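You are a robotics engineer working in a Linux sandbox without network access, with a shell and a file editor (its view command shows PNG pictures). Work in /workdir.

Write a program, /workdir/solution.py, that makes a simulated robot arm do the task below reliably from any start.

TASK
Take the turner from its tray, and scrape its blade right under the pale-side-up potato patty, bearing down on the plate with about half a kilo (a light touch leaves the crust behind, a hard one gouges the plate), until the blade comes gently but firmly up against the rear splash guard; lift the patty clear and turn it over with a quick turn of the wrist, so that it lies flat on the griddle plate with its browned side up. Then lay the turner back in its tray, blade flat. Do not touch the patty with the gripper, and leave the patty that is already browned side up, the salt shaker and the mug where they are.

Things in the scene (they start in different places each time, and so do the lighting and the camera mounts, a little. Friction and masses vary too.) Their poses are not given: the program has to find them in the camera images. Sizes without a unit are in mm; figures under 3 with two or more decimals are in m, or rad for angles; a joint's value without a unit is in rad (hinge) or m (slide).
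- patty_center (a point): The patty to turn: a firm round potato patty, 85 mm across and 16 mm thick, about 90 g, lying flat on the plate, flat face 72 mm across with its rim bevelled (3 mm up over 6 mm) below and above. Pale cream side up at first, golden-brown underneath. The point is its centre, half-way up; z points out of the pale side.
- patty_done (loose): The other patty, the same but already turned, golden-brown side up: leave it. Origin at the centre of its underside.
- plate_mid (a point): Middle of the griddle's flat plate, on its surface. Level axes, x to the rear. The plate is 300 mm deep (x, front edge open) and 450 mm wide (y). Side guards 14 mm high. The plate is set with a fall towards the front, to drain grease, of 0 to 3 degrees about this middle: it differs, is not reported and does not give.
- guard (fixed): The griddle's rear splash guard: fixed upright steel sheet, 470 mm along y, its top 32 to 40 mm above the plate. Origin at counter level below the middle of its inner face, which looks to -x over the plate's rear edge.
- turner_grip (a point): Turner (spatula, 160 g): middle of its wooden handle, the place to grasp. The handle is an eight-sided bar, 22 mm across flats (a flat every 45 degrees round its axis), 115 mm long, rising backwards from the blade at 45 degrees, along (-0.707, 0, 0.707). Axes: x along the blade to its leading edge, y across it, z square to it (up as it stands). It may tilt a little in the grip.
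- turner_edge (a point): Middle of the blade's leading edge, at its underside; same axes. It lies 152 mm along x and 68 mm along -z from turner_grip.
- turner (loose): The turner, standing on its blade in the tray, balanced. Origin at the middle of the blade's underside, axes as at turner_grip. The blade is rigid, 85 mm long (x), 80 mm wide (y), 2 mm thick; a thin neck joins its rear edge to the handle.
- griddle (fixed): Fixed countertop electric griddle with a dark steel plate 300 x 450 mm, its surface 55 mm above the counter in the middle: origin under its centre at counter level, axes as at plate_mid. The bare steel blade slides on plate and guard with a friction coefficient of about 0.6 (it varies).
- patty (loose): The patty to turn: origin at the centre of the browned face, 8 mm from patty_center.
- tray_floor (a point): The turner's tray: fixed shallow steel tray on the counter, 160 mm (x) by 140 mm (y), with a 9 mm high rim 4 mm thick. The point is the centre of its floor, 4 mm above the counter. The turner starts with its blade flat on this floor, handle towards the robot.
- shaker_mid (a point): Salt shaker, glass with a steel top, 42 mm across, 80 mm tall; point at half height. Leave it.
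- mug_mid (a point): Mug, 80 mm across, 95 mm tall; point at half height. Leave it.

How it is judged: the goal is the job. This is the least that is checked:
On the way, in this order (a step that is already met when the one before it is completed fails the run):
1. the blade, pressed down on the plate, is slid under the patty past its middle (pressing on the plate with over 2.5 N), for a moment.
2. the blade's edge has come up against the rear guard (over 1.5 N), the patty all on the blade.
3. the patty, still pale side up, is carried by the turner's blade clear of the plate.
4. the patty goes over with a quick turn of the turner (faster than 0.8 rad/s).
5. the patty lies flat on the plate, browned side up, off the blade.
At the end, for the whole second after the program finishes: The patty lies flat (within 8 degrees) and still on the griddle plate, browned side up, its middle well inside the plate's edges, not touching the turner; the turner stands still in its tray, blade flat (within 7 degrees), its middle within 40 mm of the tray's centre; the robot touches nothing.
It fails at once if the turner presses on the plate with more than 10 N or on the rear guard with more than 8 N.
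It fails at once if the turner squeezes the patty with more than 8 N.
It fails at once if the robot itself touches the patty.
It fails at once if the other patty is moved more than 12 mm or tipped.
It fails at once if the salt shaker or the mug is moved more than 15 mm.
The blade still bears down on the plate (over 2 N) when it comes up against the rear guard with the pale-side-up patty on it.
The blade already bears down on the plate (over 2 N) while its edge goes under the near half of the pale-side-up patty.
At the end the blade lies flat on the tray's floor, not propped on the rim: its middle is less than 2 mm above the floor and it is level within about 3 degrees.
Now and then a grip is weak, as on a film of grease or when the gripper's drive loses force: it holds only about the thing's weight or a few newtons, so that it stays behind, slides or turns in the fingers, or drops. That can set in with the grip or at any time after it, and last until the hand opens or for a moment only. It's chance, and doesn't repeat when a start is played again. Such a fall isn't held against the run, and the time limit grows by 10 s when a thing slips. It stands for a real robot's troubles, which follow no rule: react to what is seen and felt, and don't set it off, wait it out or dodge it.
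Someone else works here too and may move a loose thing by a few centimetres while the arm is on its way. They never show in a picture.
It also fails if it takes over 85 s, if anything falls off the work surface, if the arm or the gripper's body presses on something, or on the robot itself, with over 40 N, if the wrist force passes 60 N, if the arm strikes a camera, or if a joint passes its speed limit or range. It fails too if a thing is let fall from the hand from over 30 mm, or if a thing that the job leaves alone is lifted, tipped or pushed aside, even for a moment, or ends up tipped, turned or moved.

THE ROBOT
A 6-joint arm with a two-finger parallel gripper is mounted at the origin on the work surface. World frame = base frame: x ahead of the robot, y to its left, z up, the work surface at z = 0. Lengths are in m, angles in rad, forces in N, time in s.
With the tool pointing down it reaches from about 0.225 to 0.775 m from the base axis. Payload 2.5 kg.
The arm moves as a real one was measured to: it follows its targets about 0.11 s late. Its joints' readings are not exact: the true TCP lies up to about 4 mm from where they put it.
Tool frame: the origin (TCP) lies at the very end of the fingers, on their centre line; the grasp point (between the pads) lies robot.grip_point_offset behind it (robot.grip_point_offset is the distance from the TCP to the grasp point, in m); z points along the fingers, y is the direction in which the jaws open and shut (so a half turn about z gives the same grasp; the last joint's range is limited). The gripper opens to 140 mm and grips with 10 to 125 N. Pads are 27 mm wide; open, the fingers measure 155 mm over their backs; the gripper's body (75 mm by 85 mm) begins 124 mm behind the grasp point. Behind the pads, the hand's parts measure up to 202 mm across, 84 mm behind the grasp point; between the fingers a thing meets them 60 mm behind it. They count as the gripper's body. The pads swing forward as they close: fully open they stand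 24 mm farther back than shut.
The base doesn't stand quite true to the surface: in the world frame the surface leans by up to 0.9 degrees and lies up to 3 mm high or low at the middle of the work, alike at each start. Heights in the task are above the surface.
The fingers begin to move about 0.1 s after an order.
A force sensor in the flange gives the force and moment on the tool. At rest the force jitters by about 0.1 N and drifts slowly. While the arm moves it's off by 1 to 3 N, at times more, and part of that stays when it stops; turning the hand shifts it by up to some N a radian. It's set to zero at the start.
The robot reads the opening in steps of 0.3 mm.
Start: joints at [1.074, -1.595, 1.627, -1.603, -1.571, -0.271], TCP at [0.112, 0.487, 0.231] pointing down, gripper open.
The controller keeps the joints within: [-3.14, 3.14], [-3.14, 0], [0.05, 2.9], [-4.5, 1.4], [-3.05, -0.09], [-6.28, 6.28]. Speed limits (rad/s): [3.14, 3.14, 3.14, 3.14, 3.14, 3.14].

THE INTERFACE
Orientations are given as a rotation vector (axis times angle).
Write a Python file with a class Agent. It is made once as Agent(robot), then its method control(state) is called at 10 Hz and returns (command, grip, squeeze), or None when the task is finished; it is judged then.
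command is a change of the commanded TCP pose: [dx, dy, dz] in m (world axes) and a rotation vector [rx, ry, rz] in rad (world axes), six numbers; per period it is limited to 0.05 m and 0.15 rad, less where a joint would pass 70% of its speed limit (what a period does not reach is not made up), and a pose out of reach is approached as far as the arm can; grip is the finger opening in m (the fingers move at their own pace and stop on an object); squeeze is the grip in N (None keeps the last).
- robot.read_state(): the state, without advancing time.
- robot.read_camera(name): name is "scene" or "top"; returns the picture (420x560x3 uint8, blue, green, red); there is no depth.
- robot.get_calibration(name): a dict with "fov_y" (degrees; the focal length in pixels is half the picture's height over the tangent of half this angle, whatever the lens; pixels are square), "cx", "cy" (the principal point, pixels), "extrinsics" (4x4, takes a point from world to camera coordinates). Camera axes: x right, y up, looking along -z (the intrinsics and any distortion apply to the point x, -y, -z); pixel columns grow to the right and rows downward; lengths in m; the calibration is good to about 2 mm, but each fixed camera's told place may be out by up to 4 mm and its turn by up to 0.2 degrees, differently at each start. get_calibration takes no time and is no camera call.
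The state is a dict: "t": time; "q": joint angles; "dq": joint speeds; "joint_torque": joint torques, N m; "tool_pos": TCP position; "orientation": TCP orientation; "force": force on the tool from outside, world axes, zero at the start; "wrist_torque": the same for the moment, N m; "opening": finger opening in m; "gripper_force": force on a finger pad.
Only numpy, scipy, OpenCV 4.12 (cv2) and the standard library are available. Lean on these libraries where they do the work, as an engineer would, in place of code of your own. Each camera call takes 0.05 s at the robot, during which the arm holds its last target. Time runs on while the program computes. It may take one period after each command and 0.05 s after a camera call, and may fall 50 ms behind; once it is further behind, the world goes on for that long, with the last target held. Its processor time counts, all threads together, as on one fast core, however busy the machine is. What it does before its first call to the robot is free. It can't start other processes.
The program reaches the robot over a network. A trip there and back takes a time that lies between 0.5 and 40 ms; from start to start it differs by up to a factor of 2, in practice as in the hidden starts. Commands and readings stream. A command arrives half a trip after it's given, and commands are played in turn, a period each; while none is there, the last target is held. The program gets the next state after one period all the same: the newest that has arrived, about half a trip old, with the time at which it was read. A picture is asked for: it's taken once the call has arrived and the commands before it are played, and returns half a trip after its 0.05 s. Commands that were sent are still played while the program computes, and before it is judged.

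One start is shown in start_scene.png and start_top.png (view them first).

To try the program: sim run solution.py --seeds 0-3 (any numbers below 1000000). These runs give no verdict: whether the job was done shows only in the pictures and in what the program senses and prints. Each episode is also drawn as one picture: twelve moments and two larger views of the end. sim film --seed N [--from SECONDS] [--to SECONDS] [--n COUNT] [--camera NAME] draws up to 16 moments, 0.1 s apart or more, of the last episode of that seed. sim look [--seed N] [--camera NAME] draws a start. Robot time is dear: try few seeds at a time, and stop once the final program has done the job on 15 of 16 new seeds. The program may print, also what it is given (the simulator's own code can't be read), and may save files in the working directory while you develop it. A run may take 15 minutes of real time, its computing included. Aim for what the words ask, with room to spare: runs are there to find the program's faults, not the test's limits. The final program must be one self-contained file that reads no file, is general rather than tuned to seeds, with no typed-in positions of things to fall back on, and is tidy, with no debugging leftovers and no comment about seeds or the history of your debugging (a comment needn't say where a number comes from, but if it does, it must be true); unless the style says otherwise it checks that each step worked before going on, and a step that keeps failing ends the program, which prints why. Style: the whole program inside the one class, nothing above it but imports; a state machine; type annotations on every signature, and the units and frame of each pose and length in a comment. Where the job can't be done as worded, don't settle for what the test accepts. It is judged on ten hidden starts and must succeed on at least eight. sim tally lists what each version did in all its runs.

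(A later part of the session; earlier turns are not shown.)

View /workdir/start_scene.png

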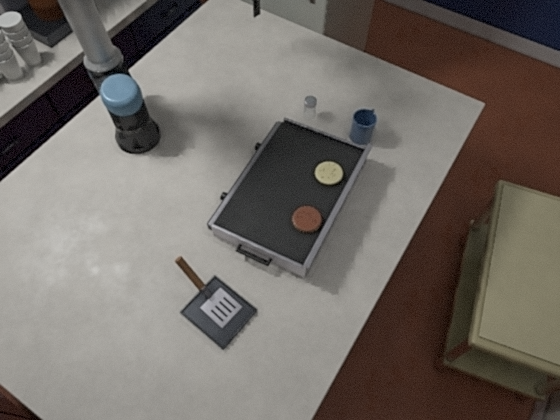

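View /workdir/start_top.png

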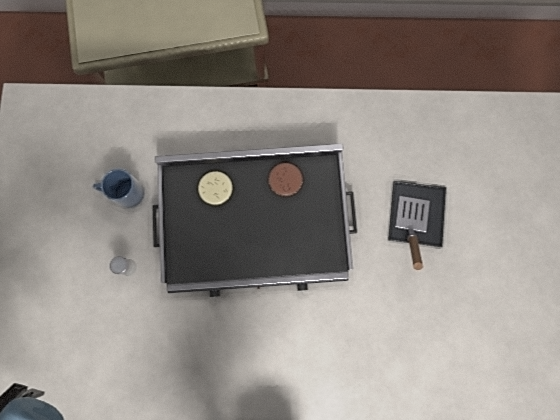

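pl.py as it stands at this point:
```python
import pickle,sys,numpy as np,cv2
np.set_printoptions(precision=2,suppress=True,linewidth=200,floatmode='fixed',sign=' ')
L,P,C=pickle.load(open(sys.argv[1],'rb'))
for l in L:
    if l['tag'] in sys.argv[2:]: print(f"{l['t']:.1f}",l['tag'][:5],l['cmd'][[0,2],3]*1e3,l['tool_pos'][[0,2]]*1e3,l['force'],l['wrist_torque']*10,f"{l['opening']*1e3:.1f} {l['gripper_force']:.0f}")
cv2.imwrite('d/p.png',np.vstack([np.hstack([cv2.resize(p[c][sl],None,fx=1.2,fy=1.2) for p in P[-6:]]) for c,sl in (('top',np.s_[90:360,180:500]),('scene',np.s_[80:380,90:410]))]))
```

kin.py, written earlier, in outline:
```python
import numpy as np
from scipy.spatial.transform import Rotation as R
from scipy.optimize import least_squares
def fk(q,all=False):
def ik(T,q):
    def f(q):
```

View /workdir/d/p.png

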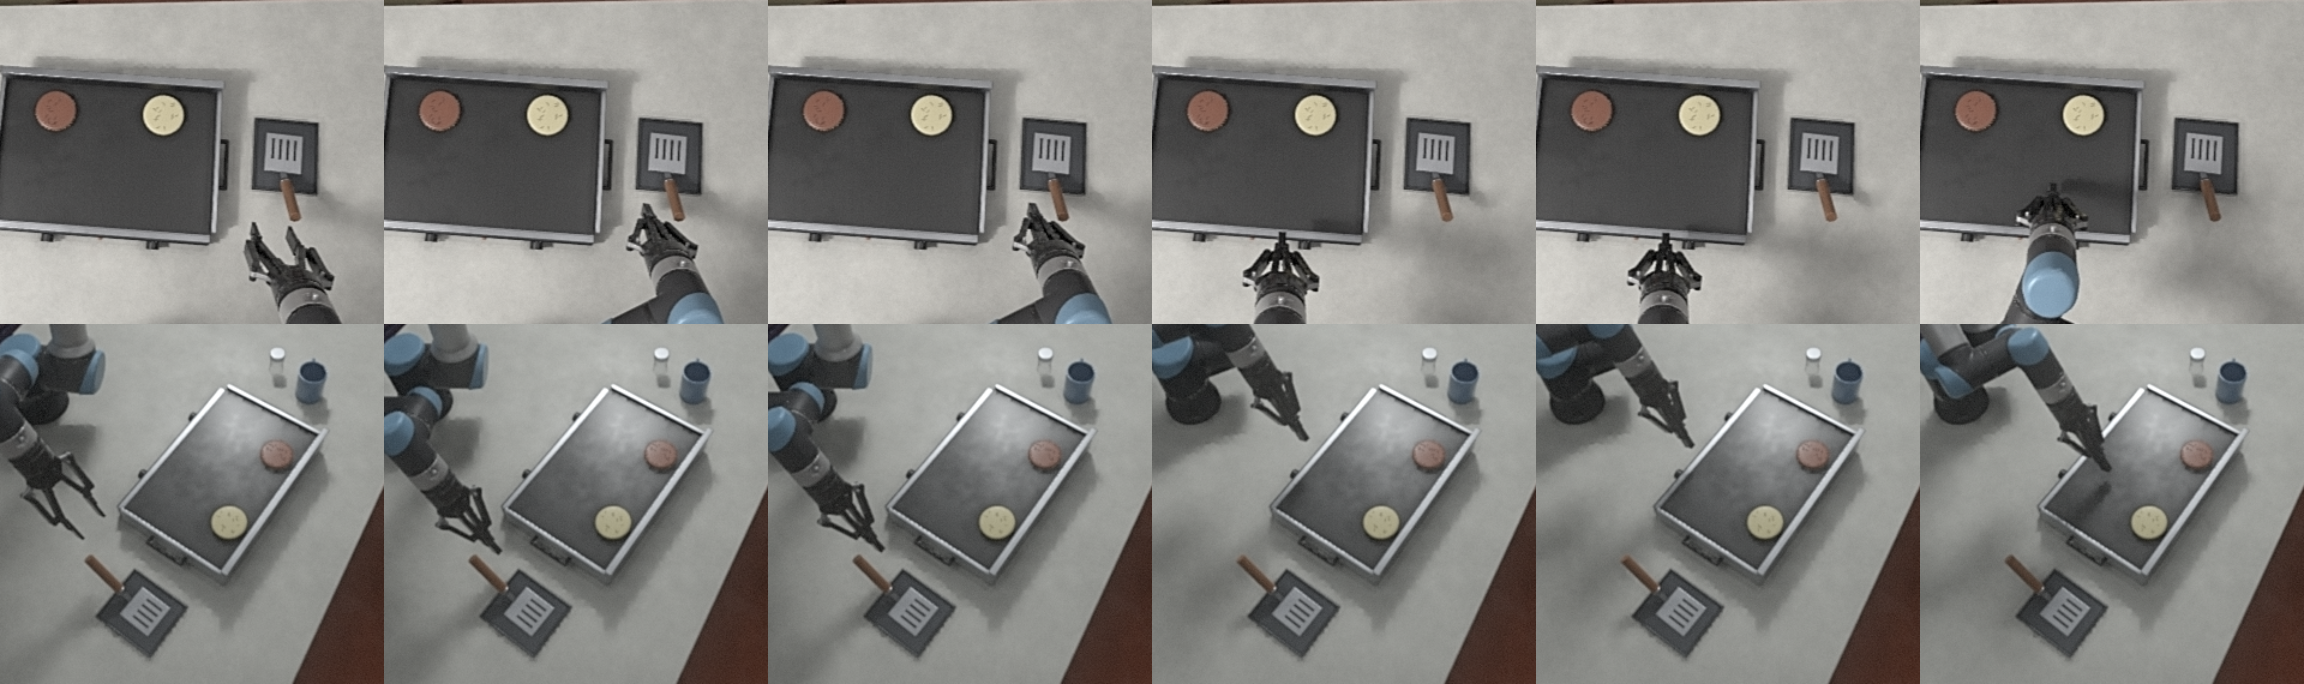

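```bash
cd /workdir; cp d/e1.pkl d/free.pkl; python3 - <<'E'
import pickle,numpy as np
from scipy.spatial.transform import Rotation as R
np.set_printoptions(precision=4,suppress=True)
L=pickle.load(open('d/free.pkl','rb'))[0]
F=np.array([l['force'] for l in L]);M=np.array([l['wrist_torque'] for l in L]);Z=R.from_rotvec([l['orientation'] for l in L]).as_matrix()[:,:,2];t=np.array([l['t'] for l in L])
print(F[t>12].std(0))
for d in (0,.15,.2,.22,.244,.26): print(d,(M-np.cross(d*Z,F))[t>12].std(0),(M-np.cross(d*Z,F)).std(0))
print(np.c_[t,M-np.cross(.244*Z,F)][::25])
E
cat > plot.py <<'E'
import pickle,sys,numpy as np,cv2
from scipy.spatial.transform import Rotation as R
L,P,C=pickle.load(open(sys.argv[1],'rb'))
t0,t1=map(float,sys.argv[2:4]);L=[l for l in L if t0<=l['t']<=t1]
g=lambda k:np.array([l[k] for l in L])
t=g('t');Rm=R.from_rotvec(g('orientation')).as_matrix();F=g('force');M=g('wrist_torque')-np.cross(.244*Rm[:,:,2],F)
rows=[('F',F-F[:3].mean(0)),('Mtcp',M-M[:3].mean(0)),('z mm',np.c_[g('cmd')[:,2,3],g('tool_pos')[:,2]]*1e3),('x mm',np.c_[g('cmd')[:,0,3],g('tool_pos')[:,0]]*1e3),('open,gf',np.c_[g('opening')*1e3,g('gripper_force')])]
if 'est' in L[0]: rows.insert(2,('est',g('est')))
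W,H=1500,200;im=np.full((H*len(rows)+20,W,3),255,'u1');X=lambda a:60+(a-t[0])/(t[-1]-t[0])*(W-70)
for i,(n,Y) in enumerate(rows):
    lo,hi=Y.min(),Y.max()+1e-6;yy=lambda v:i*H+H-12-(v-lo)/(hi-lo)*(H-28)
    st=10**np.floor(np.log10((hi-lo)/4));st*=[k for k in (1,2,5,10) if (hi-lo)/st/k<9][0]
    for v in np.arange(np.ceil(lo/st),hi/st)*st: cv2.line(im,(60,int(yy(v))),(W,int(yy(v))),(220,)*3);cv2.putText(im,f'{v:.4g}',(2,int(yy(v))+4),0,.4,0)
    for k,c in zip(Y.T,((0,0,255),(0,160,0),(255,0,0))): cv2.polylines(im,[np.int32(np.c_[X(t),yy(k)])],0,c,1,16)
    cv2.putText(im,n,(70,i*H+24),0,.5,0)
for v in range(int(t[0])+1,int(t[-1])+1,1+int((t[-1]-t[0])/40)): cv2.putText(im,f'|{v}',(int(X(v)),im.shape[0]-4),0,.4,0)
for a,b in zip(L,L[1:]):
    if a['tag']!=b['tag']: x=int(X(b['t']));cv2.line(im,(x,0),(x,9999),(180,)*3);cv2.putText(im,b['tag'],(x,10),0,.4,0)
cv2.imwrite('d/plot.png',im)
E
sed -i 's/,.6,1.2)/,.45,1.2)/; /s.tag=.free/,/s.tag=.back/{/back/!d}' e1.py; sim run e1.py --seeds 0; python3 plot.py d/e1.pkl 6 99; python3 pl.py d/e1.pkl
```

View /workdir/d/plot.png

View /workdir/d/p.png

```text
[0.3813 0.3618 0.4699]
0 [0.0104 0.016  0.0083] [0.0288 0.1106 0.0268]
0.15 [0.0418 0.0532 0.021 ] [0.1591 0.2276 0.047 ]
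0.2 [0.0577 0.0747 0.0289] [0.2121 0.2708 0.0699]
0.22 [0.0641 0.0834 0.0321] [0.2334 0.2883 0.0791]
0.244 [0.0718 0.0938 0.0359] [0.2589 0.3094 0.0902]
0.26 [0.0769 0.1007 0.0385] [0.276  0.3236 0.0976]
[[ 0.     -0.     -0.0007  0.0004]
 [ 2.9833  1.3222  1.8338  0.5466]
 [ 5.6333  1.1827  1.7513  0.4614]
 [ 8.2833  1.1922  1.858   0.4424]
 [10.9333  1.3548  1.7412  0.5319]
 [13.4333  1.056   1.5317  0.3851]
 [15.9333  0.9496  1.727   0.328 ]
 [18.4333  1.2116  1.6538  0.4593]
 [20.9333  1.1764  1.583   0.4445]
 [23.5833  1.1217  1.8747  0.391 ]
 [26.0833  1.1564  1.8276  0.4125]
 [28.5833  1.1286  1.8378  0.3902]
 [31.0833  1.1843  1.8718  0.4258]
 [33.5833  1.0924  1.8335  0.385 ]
 [36.0833  1.2142  1.8751  0.4453]
 [38.7333  1.0231  1.7635  0.3651]
 [41.2333  1.1467  1.7402  0.4194]
 [43.7333  0.9731  1.6195  0.3424]
 [46.2333  1.1245  1.6803  0.4215]
 [48.7333  1.156   1.7474  0.4252]]
seed 0: ran (35.78 s, 0.33 s of it while the program computed)
  peaks (forces smoothed over 0.04 s; joint_speed as a share of its limit): {'wrist_N': 6.11, 'joint_speed': 0.33}
seed 0 drawn, picture: /workdir/pics/film_10_0.png
1 run
```

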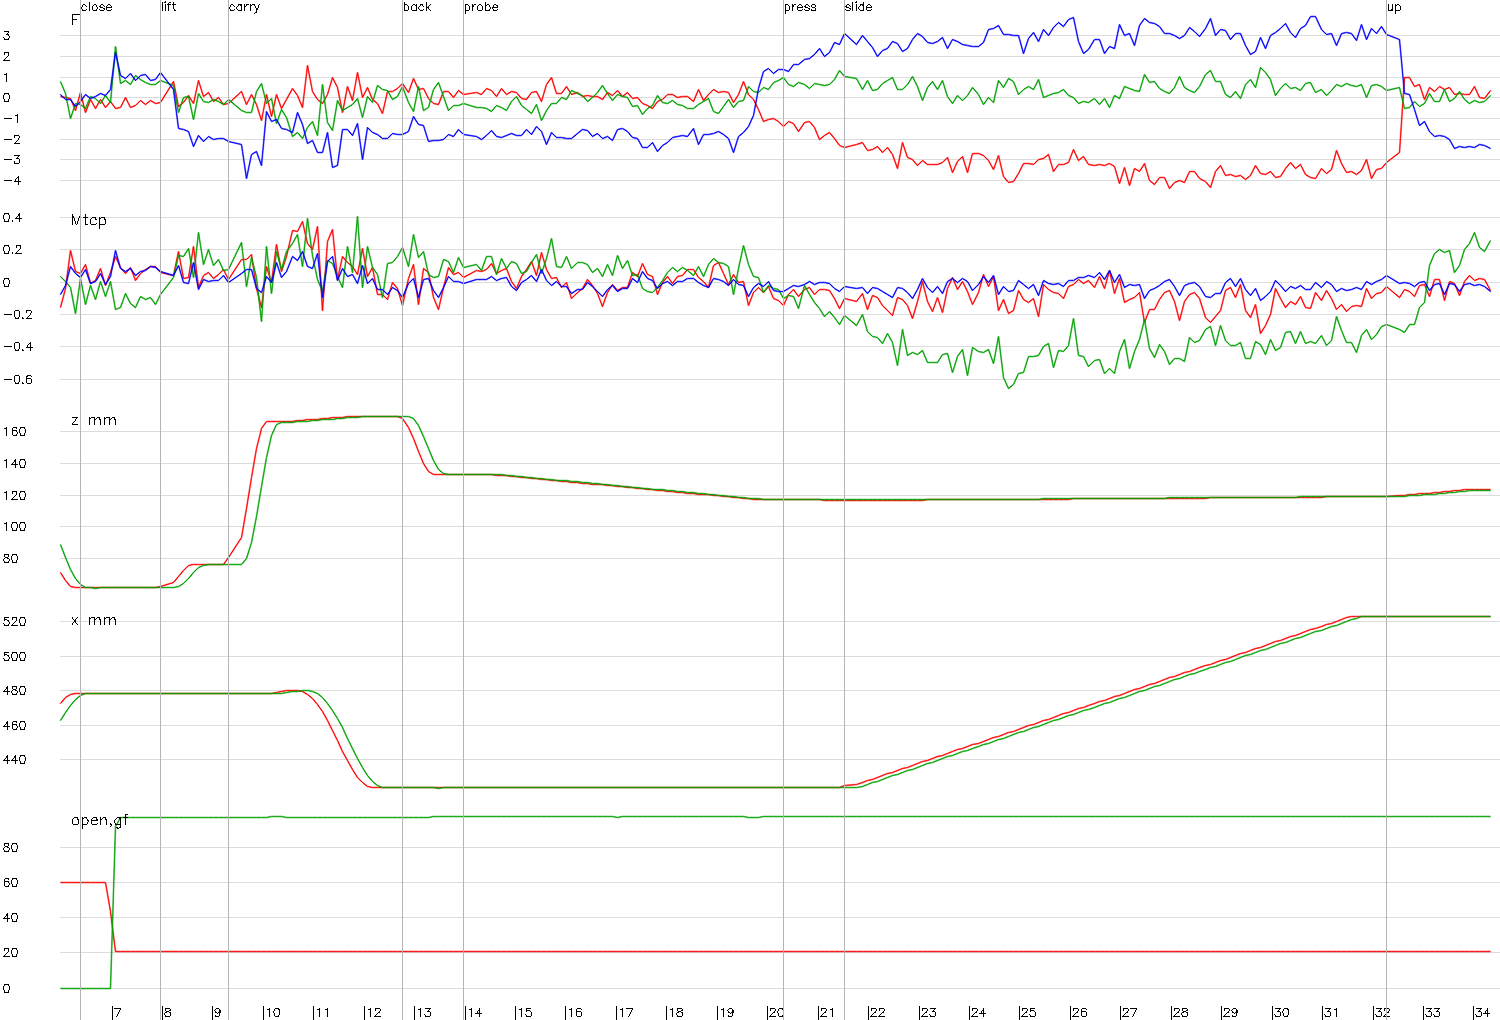

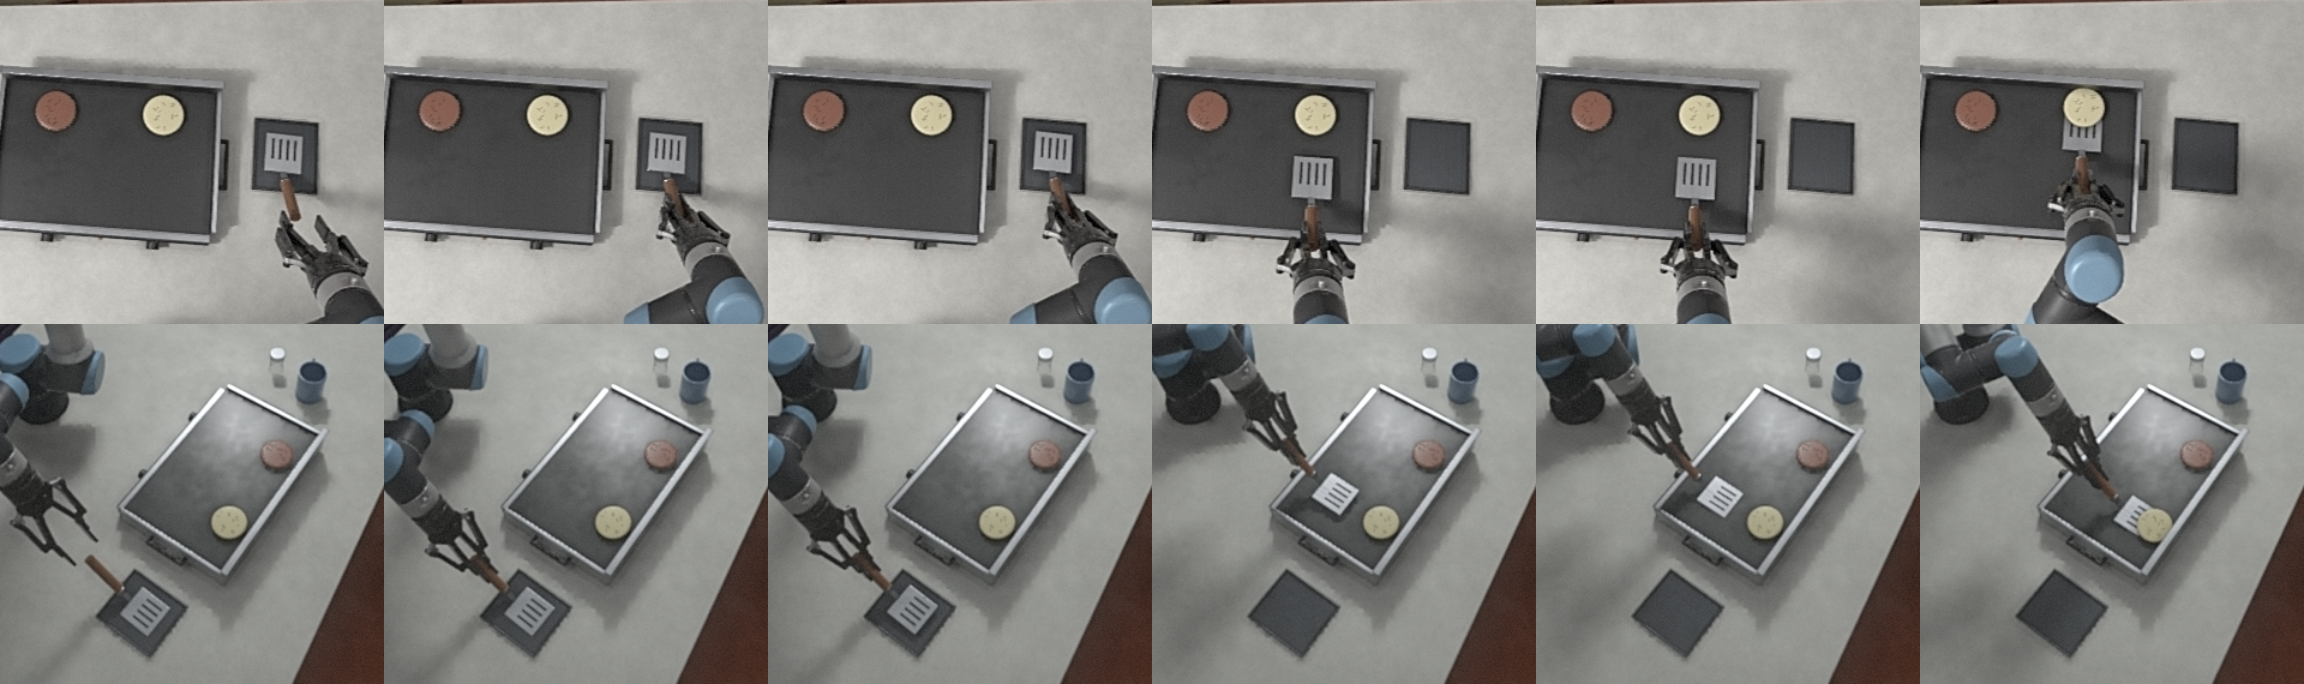

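```bash
cd /workdir; cat > k2.py <<'E'
from kin import *
np.set_printoptions(precision=2,suppress=True,linewidth=200)
G=P((-.115,0,.0737),(0,-np.radians(30),0))@P(r=(np.pi,0,0))@P((0,0,.0188))
th=np.r_[0,np.cumsum([.05,.1]+[.135]*14+[.1,.05])]
for yaw,dd in ((-30,-45),(-40,-45),(-30,-55)):
  for x,y in ((.51,-.08),(.51,.12),(.6,-.08),(.6,.12)):
    a=np.radians(yaw+dd);d=np.array([np.cos(a),np.sin(a),0]);ax=np.cross([0,0,1],d)
    pv=np.array([x,y,.055])-.06*d;B=P(-.058*d,(0,0,np.radians(yaw)))
    q=np.array([-.3,-1.6,1.9,-2,-1.57,-1.5]);Q=[];Z=[]
    for t in th:
        h=np.interp(t,(0,.6,1.4,1.7,2.2),(.025,.012,.012,.03,.085));s=np.interp(t,(.8,1.6,2.2),(0,.015,.025))
        q,c=ik(P(pv+s*d+(0,0,h),ax*t)@B@G,q);Q.append(q);Z.append([o[2,3] for o in fk(q,1)[1:]])
    Q=np.array(Q);print(yaw,dd,x,y,abs(np.diff(Q,axis=0)).max(0)*10,Q.min(0),Q.max(0),np.min(Z,0),fk(q,1)[4][:2,3])
E
python3 k2.py
python3 - <<'E'
s=open('/workdir/plot.py').read().replace("-np.cross(.244*Rm[:,:,2],F)","").replace('Mtcp','M')
open('/workdir/plot.py','w').write(s)
E
```

```text
-30 -45 0.51 -0.08 [2.03 1.41 1.   1.62 1.92 1.48] [-1.09 -2.17  1.15 -2.38 -1.89 -2.35] [ 0.15 -0.66  2.43 -0.23 -0.97 -0.96] [0.42 0.24 0.24 0.14 0.14] [ 0.42 -0.52]
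-30 -45 0.51 0.12 [1.87 1.32 0.63 1.76 1.89 1.86] [-0.9  -2.02  1.67 -2.24 -2.06 -2.41] [ 0.69 -0.92  2.19 -0.45 -0.76 -0.4 ] [0.5  0.24 0.24 0.14 0.14] [ 0.42 -0.32]
-30 -45 0.6 -0.08 [1.49 1.3  1.21 1.64 1.73 1.09] [-0.97 -1.88  0.82 -2.5  -1.87 -2.38] [ 0.11 -0.49  2.28 -0.05 -0.86 -1.  ] [0.36 0.24 0.24 0.14 0.14] [ 0.51 -0.52]
-30 -45 0.6 0.12 [1.44 1.2  0.83 1.88 1.75 1.58] [-0.78 -1.77  1.39 -2.3  -2.03 -2.47] [ 0.57 -0.78  2.03 -0.28 -0.65 -0.53] [0.46 0.23 0.23 0.14 0.14] [ 0.51 -0.32]
-40 -45 0.51 -0.08 [1.95 1.36 0.81 1.66 1.92 1.59] [-1.18 -2.09  1.4  -2.33 -1.99 -2.37] [ 0.26 -0.79  2.29 -0.34 -0.88 -0.68] [0.46 0.24 0.24 0.14 0.14] [ 0.35 -0.5 ]
-40 -45 0.51 0.12 [1.91 1.36 0.57 2.   1.91 2.19] [-1.   -2.04  1.9  -2.22 -2.09 -2.44] [ 0.7  -1.04  2.23 -0.53 -0.68 -0.2 ] [0.53 0.23 0.23 0.14 0.14] [ 0.35 -0.3 ]
-40 -45 0.6 -0.08 [1.48 1.23 0.96 1.69 1.77 1.33] [-1.05 -1.81  1.16 -2.41 -1.97 -2.42] [ 0.21 -0.66  2.13 -0.19 -0.76 -0.74] [0.42 0.24 0.24 0.14 0.14] [ 0.44 -0.5 ]
-40 -45 0.6 0.12 [1.47 1.25 0.71 2.21 1.77 2.04] [-0.85 -1.77  1.65 -2.25 -2.07 -2.53] [ 0.59 -0.91  2.08 -0.35 -0.54 -0.32] [0.5  0.23 0.23 0.14 0.14] [ 0.44 -0.3 ]
-30 -55 0.51 -0.08 [2.07 1.41 0.76 1.75 2.05 1.63] [-1.22 -2.18  1.52 -2.41 -1.89 -2.56] [ 0.16 -0.79  2.39 -0.38 -0.87 -0.96] [0.46 0.2  0.2  0.11 0.14] [ 0.32 -0.48]
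-30 -55 0.51 0.12 [2.   1.45 0.56 2.22 2.02 2.31] [-1.04 -2.12  2.   -2.32 -2.05 -2.65] [ 0.67 -1.02  2.33 -0.57 -0.66 -0.43] [0.53 0.2  0.2  0.11 0.14] [ 0.32 -0.28]
-30 -55 0.6 -0.08 [1.53 1.23 0.9  1.67 1.83 1.32] [-1.08 -1.88  1.29 -2.51 -1.87 -2.63] [ 0.12 -0.67  2.23 -0.22 -0.73 -1.  ] [0.43 0.2  0.2  0.11 0.14] [ 0.41 -0.48]
-30 -55 0.6 0.12 [1.51 1.28 0.71 2.31 1.83 2.1 ] [-0.88 -1.82  1.75 -2.37 -2.03 -2.77] [ 0.56 -0.89  2.19 -0.35 -0.51 -0.55] [0.49 0.2  0.2  0.11 0.14] [ 0.41 -0.28]
```

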